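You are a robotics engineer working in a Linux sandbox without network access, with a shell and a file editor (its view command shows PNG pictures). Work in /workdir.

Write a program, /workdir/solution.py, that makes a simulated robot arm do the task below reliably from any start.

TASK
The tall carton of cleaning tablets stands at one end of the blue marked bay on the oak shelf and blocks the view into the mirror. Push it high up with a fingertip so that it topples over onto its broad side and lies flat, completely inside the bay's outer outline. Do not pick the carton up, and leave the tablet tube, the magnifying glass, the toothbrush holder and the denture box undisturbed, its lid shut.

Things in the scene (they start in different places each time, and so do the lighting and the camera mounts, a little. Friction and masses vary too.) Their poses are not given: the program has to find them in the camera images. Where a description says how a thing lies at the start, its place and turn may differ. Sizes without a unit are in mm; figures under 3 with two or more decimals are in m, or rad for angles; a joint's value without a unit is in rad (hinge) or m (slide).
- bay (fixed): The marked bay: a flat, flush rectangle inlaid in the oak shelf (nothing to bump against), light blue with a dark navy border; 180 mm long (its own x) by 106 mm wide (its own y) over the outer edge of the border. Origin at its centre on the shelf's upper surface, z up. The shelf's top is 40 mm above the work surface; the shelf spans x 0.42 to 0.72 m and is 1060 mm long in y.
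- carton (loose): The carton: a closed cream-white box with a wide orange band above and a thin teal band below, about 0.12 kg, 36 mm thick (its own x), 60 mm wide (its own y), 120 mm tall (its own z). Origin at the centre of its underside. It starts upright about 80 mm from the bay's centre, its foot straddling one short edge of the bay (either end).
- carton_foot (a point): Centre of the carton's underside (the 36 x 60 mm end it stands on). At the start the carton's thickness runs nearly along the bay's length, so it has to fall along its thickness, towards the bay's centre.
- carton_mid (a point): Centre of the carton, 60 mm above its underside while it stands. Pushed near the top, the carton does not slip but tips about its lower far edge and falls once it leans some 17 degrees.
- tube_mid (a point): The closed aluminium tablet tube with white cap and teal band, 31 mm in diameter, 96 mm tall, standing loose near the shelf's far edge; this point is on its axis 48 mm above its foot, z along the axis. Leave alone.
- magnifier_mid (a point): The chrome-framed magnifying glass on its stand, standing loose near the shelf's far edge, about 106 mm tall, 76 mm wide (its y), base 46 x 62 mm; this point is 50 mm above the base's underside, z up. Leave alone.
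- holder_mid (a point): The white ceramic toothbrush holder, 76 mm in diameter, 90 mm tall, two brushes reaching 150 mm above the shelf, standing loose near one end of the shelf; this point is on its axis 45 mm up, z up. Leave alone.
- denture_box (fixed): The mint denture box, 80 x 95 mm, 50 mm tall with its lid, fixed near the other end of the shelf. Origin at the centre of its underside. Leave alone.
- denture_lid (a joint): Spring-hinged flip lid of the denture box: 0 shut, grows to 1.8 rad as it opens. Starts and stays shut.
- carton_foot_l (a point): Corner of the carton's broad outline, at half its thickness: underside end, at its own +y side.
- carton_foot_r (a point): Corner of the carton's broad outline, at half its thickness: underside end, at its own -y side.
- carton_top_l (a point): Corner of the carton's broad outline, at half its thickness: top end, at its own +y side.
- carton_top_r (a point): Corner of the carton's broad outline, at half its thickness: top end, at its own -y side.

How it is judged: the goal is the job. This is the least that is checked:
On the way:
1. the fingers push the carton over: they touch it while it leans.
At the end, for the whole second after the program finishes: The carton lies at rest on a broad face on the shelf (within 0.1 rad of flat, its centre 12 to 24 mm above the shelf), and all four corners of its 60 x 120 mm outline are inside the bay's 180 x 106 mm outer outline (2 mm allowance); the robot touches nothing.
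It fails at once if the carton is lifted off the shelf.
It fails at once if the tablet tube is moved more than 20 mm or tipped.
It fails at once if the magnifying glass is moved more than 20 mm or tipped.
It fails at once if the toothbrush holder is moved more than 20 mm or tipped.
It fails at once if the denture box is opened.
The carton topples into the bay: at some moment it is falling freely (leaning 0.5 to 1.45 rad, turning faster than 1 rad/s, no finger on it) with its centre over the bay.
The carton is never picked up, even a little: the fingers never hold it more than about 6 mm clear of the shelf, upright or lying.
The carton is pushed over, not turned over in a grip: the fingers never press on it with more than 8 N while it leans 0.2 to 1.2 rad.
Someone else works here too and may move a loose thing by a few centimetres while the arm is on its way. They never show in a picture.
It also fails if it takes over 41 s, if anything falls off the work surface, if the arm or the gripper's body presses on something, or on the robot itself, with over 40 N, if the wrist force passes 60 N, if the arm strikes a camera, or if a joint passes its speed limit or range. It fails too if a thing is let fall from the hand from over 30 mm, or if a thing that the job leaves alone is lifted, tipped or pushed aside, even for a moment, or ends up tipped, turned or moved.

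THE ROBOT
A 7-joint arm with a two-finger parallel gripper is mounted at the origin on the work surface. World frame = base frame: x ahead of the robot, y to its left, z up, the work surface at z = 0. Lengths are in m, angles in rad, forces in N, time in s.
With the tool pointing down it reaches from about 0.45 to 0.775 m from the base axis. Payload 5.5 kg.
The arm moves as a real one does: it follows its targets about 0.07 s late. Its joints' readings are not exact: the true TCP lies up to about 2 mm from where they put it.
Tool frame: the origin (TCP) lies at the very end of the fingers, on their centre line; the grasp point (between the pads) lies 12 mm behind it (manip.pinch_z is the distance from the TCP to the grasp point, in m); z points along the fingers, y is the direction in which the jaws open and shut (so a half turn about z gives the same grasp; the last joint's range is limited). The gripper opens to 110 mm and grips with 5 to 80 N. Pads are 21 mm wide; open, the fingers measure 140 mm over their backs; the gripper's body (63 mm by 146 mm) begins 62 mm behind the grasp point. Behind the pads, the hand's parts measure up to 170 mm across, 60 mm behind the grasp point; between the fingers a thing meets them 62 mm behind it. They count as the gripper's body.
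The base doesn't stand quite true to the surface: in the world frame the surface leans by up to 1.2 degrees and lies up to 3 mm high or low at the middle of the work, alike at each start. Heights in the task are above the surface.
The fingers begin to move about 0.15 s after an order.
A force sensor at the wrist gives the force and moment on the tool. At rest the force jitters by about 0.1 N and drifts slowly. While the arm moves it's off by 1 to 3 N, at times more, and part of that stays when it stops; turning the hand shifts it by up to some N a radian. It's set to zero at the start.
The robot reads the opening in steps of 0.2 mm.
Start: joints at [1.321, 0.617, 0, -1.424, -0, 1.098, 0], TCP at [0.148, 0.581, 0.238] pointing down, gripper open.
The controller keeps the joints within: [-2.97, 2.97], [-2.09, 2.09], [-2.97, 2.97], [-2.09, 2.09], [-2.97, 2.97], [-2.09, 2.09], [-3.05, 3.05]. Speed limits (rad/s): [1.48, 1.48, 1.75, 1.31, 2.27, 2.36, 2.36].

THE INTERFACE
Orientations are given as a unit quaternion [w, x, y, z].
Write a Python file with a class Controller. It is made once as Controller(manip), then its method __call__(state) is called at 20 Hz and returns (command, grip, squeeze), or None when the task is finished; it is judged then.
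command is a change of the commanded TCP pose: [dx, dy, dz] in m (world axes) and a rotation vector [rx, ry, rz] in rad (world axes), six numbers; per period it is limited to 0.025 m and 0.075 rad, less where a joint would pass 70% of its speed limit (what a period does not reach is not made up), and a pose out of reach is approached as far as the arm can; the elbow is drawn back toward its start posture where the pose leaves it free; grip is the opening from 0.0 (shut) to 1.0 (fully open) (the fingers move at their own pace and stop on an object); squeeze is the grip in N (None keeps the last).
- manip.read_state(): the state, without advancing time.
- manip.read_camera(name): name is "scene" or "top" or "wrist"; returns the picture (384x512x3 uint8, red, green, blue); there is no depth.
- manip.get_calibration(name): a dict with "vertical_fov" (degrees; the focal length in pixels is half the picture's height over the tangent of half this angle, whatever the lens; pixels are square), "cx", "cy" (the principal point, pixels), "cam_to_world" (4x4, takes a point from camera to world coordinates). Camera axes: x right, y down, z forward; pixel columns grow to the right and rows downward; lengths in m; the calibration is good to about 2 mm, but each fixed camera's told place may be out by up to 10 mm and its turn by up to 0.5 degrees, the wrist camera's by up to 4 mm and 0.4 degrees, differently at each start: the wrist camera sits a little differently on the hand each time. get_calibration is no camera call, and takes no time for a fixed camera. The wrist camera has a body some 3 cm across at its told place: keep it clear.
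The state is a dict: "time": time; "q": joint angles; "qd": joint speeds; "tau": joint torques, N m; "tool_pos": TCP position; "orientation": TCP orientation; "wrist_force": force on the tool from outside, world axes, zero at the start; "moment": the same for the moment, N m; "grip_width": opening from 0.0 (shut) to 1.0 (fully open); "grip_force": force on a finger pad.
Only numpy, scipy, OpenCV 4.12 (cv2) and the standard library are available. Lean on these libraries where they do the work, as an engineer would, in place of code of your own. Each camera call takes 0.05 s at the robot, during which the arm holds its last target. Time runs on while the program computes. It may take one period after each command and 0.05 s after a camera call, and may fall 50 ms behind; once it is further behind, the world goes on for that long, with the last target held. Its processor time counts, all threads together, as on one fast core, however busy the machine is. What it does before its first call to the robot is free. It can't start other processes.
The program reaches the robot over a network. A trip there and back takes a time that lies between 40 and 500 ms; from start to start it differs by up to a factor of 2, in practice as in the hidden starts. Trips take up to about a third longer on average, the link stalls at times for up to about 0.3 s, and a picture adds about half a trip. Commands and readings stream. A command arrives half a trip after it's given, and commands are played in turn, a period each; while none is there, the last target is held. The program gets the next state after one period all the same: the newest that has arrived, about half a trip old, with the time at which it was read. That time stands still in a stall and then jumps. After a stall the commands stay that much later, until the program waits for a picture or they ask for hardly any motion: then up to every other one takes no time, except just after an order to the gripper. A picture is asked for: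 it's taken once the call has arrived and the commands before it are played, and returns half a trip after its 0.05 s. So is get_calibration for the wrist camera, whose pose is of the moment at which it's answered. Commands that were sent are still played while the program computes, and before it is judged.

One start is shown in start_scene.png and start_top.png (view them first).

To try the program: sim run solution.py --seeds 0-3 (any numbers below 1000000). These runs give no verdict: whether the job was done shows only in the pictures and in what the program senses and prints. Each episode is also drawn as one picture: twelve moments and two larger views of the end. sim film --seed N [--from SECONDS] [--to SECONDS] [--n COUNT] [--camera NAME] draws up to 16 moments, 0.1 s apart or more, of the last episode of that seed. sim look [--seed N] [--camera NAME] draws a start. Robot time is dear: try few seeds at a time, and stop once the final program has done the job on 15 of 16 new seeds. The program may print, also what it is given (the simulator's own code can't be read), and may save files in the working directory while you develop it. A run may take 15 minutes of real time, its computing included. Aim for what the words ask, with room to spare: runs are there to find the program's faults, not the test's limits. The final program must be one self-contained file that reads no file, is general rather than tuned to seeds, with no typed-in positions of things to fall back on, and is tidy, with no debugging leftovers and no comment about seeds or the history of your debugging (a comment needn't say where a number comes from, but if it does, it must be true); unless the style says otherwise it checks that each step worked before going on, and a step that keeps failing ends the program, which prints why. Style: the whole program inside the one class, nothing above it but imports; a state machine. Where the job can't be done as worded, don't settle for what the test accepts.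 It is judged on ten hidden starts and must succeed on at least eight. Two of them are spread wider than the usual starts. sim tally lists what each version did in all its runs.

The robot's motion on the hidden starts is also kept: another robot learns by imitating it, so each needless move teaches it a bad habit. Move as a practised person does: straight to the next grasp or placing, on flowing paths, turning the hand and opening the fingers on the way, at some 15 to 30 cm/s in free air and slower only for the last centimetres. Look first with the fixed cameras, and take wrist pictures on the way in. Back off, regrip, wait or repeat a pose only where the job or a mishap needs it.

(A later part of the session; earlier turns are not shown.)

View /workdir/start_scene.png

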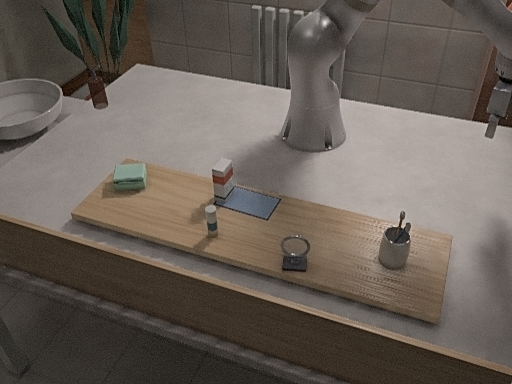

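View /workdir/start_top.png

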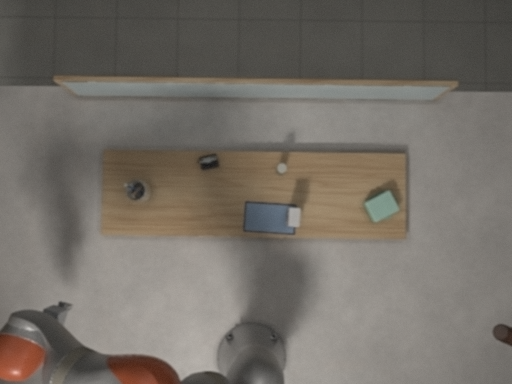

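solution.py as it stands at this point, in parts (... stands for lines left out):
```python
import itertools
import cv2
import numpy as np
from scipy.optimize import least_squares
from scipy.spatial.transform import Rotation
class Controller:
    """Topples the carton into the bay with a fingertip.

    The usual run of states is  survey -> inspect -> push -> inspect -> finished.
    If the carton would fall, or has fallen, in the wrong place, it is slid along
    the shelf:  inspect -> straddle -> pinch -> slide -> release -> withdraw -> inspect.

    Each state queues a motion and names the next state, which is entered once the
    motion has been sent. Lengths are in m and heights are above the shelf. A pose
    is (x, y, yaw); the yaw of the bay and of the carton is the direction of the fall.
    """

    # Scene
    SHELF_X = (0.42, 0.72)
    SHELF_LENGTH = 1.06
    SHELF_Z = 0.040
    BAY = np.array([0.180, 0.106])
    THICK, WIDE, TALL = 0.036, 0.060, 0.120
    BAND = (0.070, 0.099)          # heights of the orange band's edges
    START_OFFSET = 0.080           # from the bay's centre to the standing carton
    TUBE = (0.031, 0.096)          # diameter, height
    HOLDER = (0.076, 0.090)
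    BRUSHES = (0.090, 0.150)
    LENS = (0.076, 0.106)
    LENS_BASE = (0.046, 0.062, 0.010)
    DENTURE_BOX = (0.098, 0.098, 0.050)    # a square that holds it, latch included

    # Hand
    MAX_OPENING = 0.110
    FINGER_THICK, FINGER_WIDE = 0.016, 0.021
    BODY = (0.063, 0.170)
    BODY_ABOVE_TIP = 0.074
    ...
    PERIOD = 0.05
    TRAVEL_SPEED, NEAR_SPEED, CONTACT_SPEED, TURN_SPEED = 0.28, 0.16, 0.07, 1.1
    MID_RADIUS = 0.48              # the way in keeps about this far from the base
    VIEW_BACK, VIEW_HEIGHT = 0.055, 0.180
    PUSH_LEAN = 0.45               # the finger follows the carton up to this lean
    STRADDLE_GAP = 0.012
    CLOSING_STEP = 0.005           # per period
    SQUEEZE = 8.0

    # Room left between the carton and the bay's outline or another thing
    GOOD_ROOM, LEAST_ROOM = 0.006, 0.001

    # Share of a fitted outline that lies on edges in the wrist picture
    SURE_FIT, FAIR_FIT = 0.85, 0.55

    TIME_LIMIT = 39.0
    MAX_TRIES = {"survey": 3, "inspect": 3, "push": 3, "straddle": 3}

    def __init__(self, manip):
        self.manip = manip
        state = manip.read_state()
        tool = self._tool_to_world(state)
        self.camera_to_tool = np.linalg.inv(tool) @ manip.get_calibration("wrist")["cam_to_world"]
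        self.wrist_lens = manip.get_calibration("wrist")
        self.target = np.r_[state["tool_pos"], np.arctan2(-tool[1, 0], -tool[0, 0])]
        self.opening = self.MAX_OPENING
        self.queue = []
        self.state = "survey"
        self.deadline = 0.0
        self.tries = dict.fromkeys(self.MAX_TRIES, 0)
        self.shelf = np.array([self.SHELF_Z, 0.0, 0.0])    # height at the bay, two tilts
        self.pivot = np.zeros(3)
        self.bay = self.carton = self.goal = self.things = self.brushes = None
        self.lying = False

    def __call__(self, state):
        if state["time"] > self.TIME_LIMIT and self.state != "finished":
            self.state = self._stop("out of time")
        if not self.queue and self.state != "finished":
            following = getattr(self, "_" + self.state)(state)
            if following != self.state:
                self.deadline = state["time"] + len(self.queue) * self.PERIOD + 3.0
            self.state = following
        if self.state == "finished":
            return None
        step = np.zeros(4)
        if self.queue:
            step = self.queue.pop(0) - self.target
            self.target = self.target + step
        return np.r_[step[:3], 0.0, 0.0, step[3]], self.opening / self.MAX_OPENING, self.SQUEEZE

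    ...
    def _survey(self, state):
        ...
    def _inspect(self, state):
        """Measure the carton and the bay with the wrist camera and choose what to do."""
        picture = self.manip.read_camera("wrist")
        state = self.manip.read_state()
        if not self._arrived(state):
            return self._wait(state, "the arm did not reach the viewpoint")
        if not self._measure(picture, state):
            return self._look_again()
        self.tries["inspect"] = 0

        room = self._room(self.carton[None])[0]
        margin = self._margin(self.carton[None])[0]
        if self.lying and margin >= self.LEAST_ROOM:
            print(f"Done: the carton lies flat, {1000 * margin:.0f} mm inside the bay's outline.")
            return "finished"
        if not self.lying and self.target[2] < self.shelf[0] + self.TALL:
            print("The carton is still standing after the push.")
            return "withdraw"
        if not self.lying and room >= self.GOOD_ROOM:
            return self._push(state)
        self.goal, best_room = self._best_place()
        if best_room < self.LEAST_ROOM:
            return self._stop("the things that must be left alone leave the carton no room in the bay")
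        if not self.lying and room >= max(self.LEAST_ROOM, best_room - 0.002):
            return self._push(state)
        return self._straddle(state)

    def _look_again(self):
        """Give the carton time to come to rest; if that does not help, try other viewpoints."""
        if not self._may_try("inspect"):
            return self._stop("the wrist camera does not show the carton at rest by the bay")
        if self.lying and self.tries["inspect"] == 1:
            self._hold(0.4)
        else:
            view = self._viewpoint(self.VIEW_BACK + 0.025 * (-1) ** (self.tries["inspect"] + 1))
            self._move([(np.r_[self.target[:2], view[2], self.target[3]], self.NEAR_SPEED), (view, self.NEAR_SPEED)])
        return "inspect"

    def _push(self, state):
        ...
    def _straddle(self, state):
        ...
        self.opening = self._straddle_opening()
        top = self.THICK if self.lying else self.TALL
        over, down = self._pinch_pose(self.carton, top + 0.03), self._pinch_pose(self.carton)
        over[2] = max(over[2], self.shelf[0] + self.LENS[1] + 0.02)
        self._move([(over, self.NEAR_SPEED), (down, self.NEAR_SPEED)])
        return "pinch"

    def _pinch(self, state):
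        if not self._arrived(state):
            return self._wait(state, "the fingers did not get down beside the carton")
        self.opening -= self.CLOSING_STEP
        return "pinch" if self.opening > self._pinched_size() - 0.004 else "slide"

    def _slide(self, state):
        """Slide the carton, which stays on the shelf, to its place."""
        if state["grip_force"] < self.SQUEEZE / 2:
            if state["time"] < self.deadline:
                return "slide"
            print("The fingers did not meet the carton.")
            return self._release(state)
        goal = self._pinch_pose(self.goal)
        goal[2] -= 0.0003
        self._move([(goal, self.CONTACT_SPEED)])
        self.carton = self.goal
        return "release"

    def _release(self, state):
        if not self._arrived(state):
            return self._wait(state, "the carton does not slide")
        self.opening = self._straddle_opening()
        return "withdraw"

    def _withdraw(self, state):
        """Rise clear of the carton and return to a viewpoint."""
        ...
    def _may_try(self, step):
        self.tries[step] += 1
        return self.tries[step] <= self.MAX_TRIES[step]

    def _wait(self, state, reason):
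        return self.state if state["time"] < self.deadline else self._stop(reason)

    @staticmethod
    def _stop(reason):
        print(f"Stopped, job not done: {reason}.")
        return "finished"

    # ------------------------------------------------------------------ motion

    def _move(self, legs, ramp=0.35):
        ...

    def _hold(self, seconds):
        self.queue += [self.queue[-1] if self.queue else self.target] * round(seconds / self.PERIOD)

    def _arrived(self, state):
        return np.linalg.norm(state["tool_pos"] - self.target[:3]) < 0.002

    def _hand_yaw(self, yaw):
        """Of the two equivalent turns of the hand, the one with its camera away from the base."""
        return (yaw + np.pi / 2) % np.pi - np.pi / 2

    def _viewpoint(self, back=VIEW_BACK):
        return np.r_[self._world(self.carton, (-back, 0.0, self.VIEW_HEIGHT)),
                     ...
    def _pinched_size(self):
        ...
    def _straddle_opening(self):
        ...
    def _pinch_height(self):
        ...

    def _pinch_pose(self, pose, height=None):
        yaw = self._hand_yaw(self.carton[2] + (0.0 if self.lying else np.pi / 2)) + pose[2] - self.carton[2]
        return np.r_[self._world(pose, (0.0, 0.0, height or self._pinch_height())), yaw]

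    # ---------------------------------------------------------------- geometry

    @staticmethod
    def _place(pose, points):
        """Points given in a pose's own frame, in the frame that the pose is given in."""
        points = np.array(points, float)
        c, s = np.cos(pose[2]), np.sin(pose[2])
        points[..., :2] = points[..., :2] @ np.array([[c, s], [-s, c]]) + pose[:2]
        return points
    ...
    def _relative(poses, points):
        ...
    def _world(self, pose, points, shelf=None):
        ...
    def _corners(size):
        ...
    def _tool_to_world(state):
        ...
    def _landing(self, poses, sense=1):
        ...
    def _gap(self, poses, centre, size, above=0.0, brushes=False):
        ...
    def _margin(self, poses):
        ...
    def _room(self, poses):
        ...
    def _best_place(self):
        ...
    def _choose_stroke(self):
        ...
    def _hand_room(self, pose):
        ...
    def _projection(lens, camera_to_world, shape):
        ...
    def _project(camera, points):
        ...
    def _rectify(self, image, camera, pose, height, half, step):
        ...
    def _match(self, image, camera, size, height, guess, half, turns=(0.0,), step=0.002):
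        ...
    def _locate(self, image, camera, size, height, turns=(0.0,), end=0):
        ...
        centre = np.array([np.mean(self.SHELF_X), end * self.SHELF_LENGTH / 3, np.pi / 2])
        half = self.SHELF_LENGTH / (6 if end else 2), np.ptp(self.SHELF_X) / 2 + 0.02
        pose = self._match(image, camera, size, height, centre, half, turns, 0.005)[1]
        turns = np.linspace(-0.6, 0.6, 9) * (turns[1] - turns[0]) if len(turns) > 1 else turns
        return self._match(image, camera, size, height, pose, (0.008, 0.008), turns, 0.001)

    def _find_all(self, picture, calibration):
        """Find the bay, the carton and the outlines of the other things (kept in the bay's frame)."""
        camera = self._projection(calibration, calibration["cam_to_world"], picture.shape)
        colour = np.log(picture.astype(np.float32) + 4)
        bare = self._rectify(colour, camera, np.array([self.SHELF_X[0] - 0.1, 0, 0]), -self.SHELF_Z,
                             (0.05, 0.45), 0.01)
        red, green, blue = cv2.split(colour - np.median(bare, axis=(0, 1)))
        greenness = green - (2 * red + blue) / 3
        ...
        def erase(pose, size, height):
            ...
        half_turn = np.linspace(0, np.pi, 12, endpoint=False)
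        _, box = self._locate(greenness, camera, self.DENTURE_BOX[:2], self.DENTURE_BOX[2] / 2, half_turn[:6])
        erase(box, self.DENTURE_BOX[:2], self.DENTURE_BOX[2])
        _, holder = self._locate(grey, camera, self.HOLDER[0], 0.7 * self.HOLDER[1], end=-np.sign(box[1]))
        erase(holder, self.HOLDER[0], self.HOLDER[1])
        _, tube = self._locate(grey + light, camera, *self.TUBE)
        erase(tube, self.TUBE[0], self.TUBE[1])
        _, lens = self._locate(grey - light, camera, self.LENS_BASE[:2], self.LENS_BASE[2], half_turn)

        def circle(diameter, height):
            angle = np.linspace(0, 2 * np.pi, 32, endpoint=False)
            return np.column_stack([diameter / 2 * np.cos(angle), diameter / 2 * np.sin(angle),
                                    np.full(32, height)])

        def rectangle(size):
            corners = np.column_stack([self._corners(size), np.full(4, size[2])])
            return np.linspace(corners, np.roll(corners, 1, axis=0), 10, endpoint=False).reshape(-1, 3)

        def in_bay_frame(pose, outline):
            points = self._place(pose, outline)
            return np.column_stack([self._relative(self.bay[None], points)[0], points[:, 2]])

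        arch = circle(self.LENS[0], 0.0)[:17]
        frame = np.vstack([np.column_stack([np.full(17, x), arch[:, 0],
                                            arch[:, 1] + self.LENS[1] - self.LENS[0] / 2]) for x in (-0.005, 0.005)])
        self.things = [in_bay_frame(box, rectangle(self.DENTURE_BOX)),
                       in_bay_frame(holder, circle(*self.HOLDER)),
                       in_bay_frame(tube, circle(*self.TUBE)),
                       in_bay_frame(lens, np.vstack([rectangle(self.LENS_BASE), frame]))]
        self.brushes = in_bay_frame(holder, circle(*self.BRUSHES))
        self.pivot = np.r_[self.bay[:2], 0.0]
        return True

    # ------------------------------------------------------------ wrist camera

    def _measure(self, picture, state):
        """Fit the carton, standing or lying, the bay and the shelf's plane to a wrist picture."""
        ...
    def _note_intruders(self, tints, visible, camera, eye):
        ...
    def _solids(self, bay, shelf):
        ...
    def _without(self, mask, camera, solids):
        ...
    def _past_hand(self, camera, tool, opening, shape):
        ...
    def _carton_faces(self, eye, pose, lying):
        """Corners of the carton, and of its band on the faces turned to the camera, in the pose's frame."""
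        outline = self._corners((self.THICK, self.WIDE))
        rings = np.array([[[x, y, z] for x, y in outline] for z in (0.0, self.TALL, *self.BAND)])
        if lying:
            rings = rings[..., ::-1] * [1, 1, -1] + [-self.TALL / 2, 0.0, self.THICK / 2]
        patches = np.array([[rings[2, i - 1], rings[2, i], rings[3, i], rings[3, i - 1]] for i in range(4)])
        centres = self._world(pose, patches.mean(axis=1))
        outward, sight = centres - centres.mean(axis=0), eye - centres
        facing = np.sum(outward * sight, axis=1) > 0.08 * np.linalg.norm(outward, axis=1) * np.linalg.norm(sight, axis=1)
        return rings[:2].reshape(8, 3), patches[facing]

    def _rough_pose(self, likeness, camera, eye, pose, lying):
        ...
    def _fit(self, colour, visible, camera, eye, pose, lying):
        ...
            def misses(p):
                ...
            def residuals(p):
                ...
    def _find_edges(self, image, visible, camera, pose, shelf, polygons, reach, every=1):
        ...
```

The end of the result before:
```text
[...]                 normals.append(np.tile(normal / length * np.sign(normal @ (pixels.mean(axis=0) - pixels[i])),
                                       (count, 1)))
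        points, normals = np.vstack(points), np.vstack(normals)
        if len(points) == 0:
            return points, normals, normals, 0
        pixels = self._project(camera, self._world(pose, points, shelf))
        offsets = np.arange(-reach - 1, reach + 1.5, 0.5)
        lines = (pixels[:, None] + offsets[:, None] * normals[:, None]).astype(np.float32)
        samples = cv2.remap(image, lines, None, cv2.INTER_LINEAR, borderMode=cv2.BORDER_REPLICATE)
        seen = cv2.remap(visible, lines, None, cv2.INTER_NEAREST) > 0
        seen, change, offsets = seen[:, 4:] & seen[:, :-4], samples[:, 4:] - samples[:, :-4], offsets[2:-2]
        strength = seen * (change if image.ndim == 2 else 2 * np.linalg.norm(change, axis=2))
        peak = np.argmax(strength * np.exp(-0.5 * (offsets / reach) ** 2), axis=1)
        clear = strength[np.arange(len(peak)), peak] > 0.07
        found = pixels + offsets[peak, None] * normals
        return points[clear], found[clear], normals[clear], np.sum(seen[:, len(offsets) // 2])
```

```bash
cd /workdir; python3 - <<'E'
s=open('solution.py').read()
def rep(a,b,n=1):
    global s
    assert s.count(a)==n,(a,s.count(a)); s=s.replace(a,b)
rep('''        self.camera_to_tool = np.linalg.inv(tool) @ manip.get_calibration("wrist")["cam_to_world"]
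        self.wrist_lens = manip.get_calibration("wrist")
''','''        self.wrist_lens = manip.get_calibration("wrist")
        self.camera_to_tool = np.linalg.inv(tool) @ self.wrist_lens["cam_to_world"]
''')
rep('''        if not self.queue and self.state != "finished":
            following = getattr(self, "_" + self.state)(state)
            if following != self.state:
                self.deadline = state["time"] + len(self.queue) * self.PERIOD + 3.0
            self.state = following
''','''        while not self.queue and self.state != "finished":
            following = getattr(self, "_" + self.state)(state)
            if following == self.state:
                break
            self.state = following
            self.deadline = state["time"] + len(self.queue) * self.PERIOD + self.PATIENCE
''')
rep("    TIME_LIMIT = 39.0\n","    TIME_LIMIT = 39.0\n    PATIENCE = 4.0                 # s that a state waits for the arm or the fingers\n")
rep('"inspect": 3,','"look_again": 3,')
rep('return self._look_again()','return "look_again"')
rep('self.tries["inspect"]','self.tries["look_again"]',3)
rep('self._may_try("inspect")','self._may_try("look_again")')
rep('def _look_again(self):','def _look_again(self, state):')
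rep('return self._push(state)','return "push"',2)
rep('return self._straddle(state)','return "straddle"')
rep('return self._release(state)','return "release"')
rep('''            view = self._viewpoint(self.VIEW_BACK + 0.025 * (-1) ** (self.tries["look_again"] + 1))
''','''            view = self._viewpoint(self.VIEW_BACK + (0.025 if self.tries["look_again"] % 2 else -0.025))
''')
rep('''    def _pinch(self, state):
''','''    def _pinch(self, state):
        """Close the fingers gently on the carton."""
''')
rep('''    def _release(self, state):
''','''    def _release(self, state):
        """Open the fingers once the carton has arrived."""
''')
rep("        goal[2] -= 0.0003\n","        goal[2] -= 0.0003    # keeps the carton pressed on the shelf\n")
rep('''    def _hand_yaw(self, yaw):''','''    @staticmethod
    def _hand_yaw(yaw):''')
rep('''        facing = np.sum(outward * sight, axis=1) > 0.08 * np.linalg.norm(outward, axis=1) * np.linalg.norm(sight, axis=1)
        return rings[:2].reshape(8, 3), patches[facing]
''','''        cosine = np.sum(outward * sight, axis=1) / np.linalg.norm(outward, axis=1) / np.linalg.norm(sight, axis=1)
        return rings[:2].reshape(8, 3), patches[cosine > 0.08]
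''')
rep('''self.LENS_BASE[2], half_turn)

        def circle''','''self.LENS_BASE[2], half_turn)
        self._outline_things(box, holder, tube, lens)
        self.pivot = np.r_[self.bay[:2], 0.0]
        return True

    def _outline_things(self, box, holder, tube, lens):
        """Keep the things to leave alone as outline points (x, y, height) in the bay's frame."""
        def circle''')
rep('''circle(*self.BRUSHES))
        self.pivot = np.r_[self.bay[:2], 0.0]
        return True
''','''circle(*self.BRUSHES))
''')
rep("Find the bay, the carton and the outlines of the other things (kept in the bay's frame).","Find the bay, the carton and the other things in the top picture.")
rep("    LENS = (0.076, 0.106)\n","    LENS = (0.076, 0.106)          # the magnifying glass\n")
rep("Each state queues a motion and names the next state, which is entered once the\n    motion has been sent.","A state may queue a motion and names the next state, which is entered once the\n    motion has been sent.")
open('solution.py','w').write(s)
E
awk 'length>120{print FILENAME": "FNR}' solution.py; md5sum solution.py; sim run solution.py --seeds 1000-1003
```

```text
b2635a7b49b009c453471eeed334703a  solution.py
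seed 1000: ran (6.7 s, 0.26 s of it while the program computed)
  peaks (forces smoothed over 0.04 s; joint_speed as a share of its limit): {'wrist_N': 2.09, 'joint_speed': 0.33}
  printed:
    Done: the carton lies flat, 20 mm inside the bay's outline.
seed 1001: ran (8.46 s, 0.27 s of it while the program computed)
  peaks (forces smoothed over 0.04 s; joint_speed as a share of its limit): {'wrist_N': 7.25, 'joint_speed': 0.35}
  printed:
    Done: the carton lies flat, 11 mm inside the bay's outline.
seed 1002: ran (6.89 s, 0.28 s of it while the program computed)
  peaks (forces smoothed over 0.04 s; joint_speed as a share of its limit): {'wrist_N': 2.29, 'joint_speed': 0.35}
  printed:
    Done: the carton lies flat, 17 mm inside the bay's outline.
seed 1003: ran (7.62 s, 0.3 s of it while the program computed)
  peaks (forces smoothed over 0.04 s; joint_speed as a share of its limit): {'wrist_N': 2.09, 'joint_speed': 0.36}
  printed:
    Done: the carton lies flat, 19 mm inside the bay's outline.
seed 1000 drawn, picture: /workdir/pics/film_29_1000.png
seed 1001 drawn, picture: /workdir/pics/film_29_1001.png
seed 1002 drawn, picture: /workdir/pics/film_29_1002.png
seed 1003 drawn, picture: /workdir/pics/film_29_1003.png
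4 run
```

```bash
cd /workdir; cat > sheet.py <<'E'
import cv2,sys,glob,numpy as np
R=[]
for s in sys.argv[1:]:
    im=cv2.imread(sorted(glob.glob(f'pics/film_*_{s}.png'))[-1])
    a,b=im[60:210,:300],im[510:660,900:1200]
    up=lambda x:cv2.resize(x,(750,375),interpolation=cv2.INTER_CUBIC)
    R.append(cv2.putText(np.hstack([up(a),up(b),cv2.resize(im[675:,:600],(500,375))]),s,(5,25),0,.8,(0,255,255),2))
cv2.imwrite('m.png',np.vstack(R))
E
python3 sheet.py 1000 1001 1002 1003; sim film --seed 1001 --from 4.6 --to 7.6 --n 16 --camera wrist
```

View /workdir/m.png

```text
picture: /workdir/pics/part_0_1001.png
```

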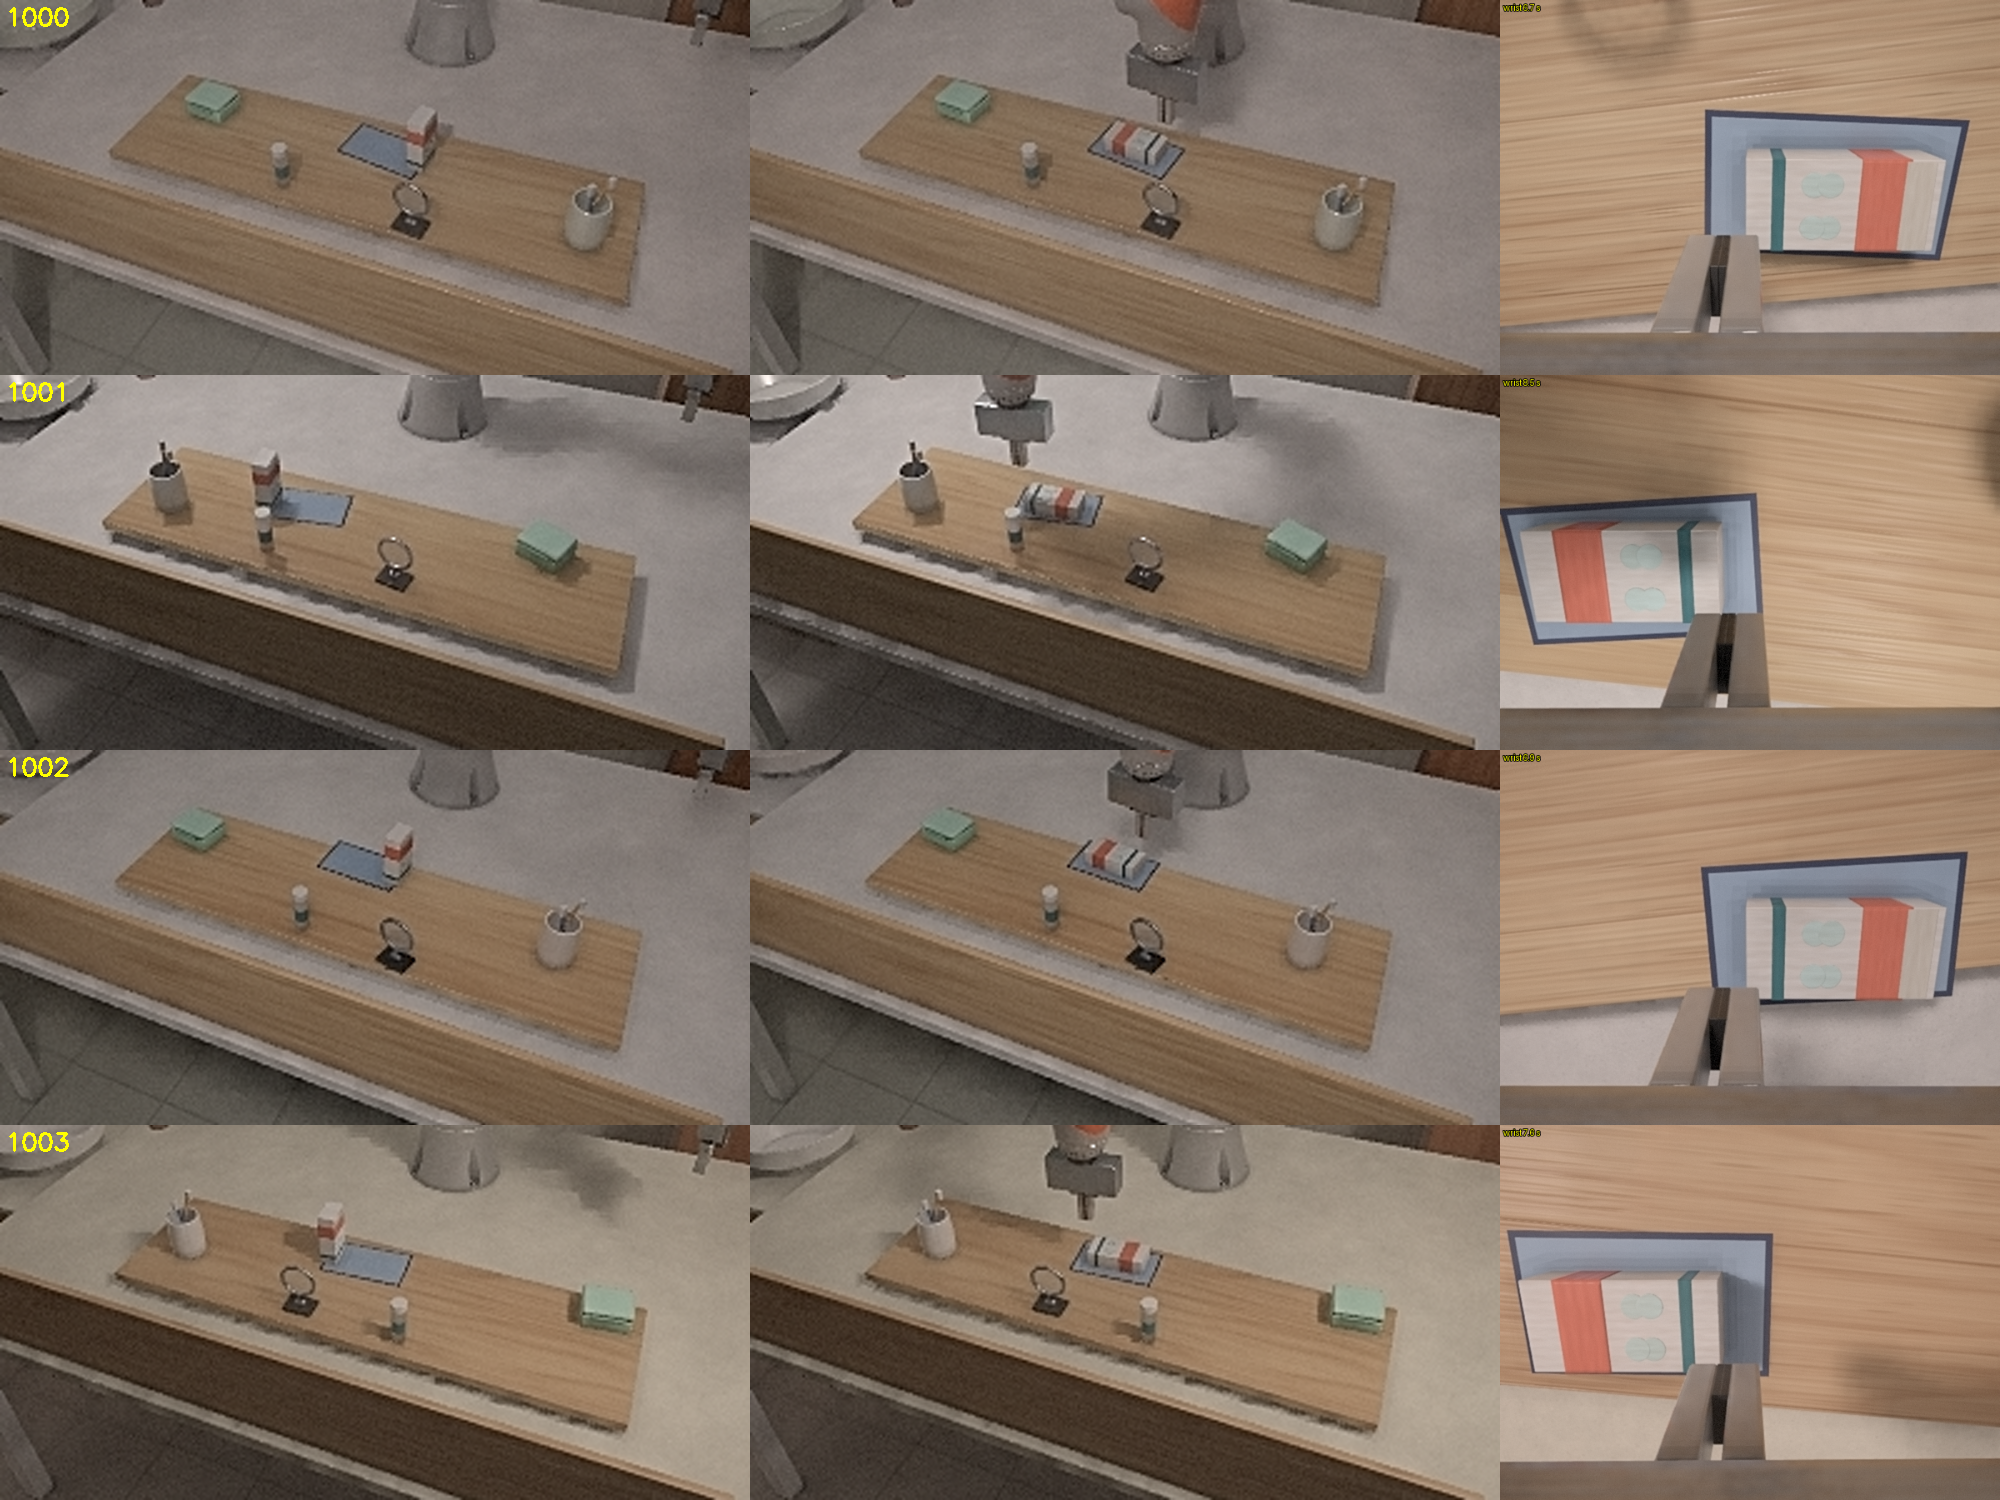

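View /workdir/pics/part_0_1001.png

```bash
cd /workdir; sim run solution.py --seeds 1004-1009 | grep -v drawn; python3 sheet.py 1004 1005 1006 1007 1008 1009
```

View /workdir/m.png

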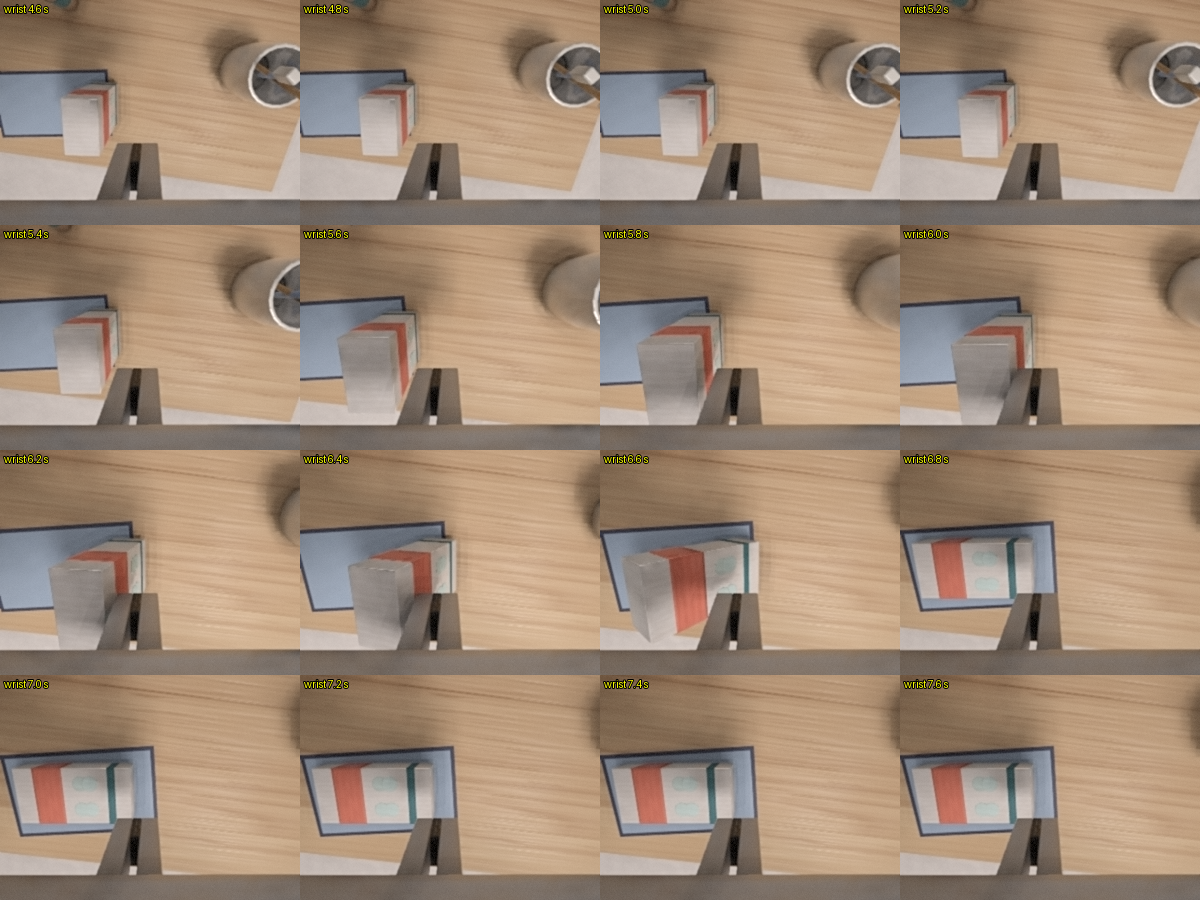

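```text
seed 1004: ran (8.05 s, 0.2 s of it while the program computed)
  peaks (forces smoothed over 0.04 s; joint_speed as a share of its limit): {'wrist_N': 2.17, 'joint_speed': 0.35}
  printed:
    Done: the carton lies flat, 18 mm inside the bay's outline.
seed 1005: ran (11.82 s, 0.37 s of it while the program computed)
  peaks (forces smoothed over 0.04 s; joint_speed as a share of its limit): {'wrist_N': 4.57, 'joint_speed': 0.39}
  printed:
    The carton is out of line with the free part of the bay: sliding it along the shelf.
    Done: the carton lies flat, 12 mm inside the bay's outline.
seed 1006: ran (6.77 s, 0.19 s of it while the program computed)
  peaks (forces smoothed over 0.04 s; joint_speed as a share of its limit): {'wrist_N': 2.14, 'joint_speed': 0.32}
  printed:
    Done: the carton lies flat, 19 mm inside the bay's outline.
seed 1007: ran (6.62 s, 0.17 s of it while the program computed)
  peaks (forces smoothed over 0.04 s; joint_speed as a share of its limit): {'wrist_N': 2.1, 'joint_speed': 0.37}
  printed:
    Done: the carton lies flat, 19 mm inside the bay's outline.
seed 1008: ran (1.58 s, 0.06 s of it while the program computed)
  peaks (forces smoothed over 0.04 s; joint_speed as a share of its limit): {'wrist_N': 0.03, 'joint_speed': 0.0}
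  printed:
    Stopped, job not done: a thing that must be left alone stands in the bay and leaves the carton no room to fall.
seed 1009: ran (7.99 s, 0.21 s of it while the program computed)
  peaks (forces smoothed over 0.04 s; joint_speed as a share of its limit): {'wrist_N': 2.29, 'joint_speed': 0.35}
  printed:
    Done: the carton lies flat, 22 mm inside the bay's outline.
6 run
Traceback (most recent call last):
  File "/workdir/sheet.py", line 4, in <module>
    im=cv2.imread(sorted(glob.glob(f'pics/film_*_{s}.png'))[-1])
                  ~~~~~~~~~~~~~~~~~~~~~~~~~~~~~~~~~~~~~~~~~^^^^
IndexError: list index out of range
```

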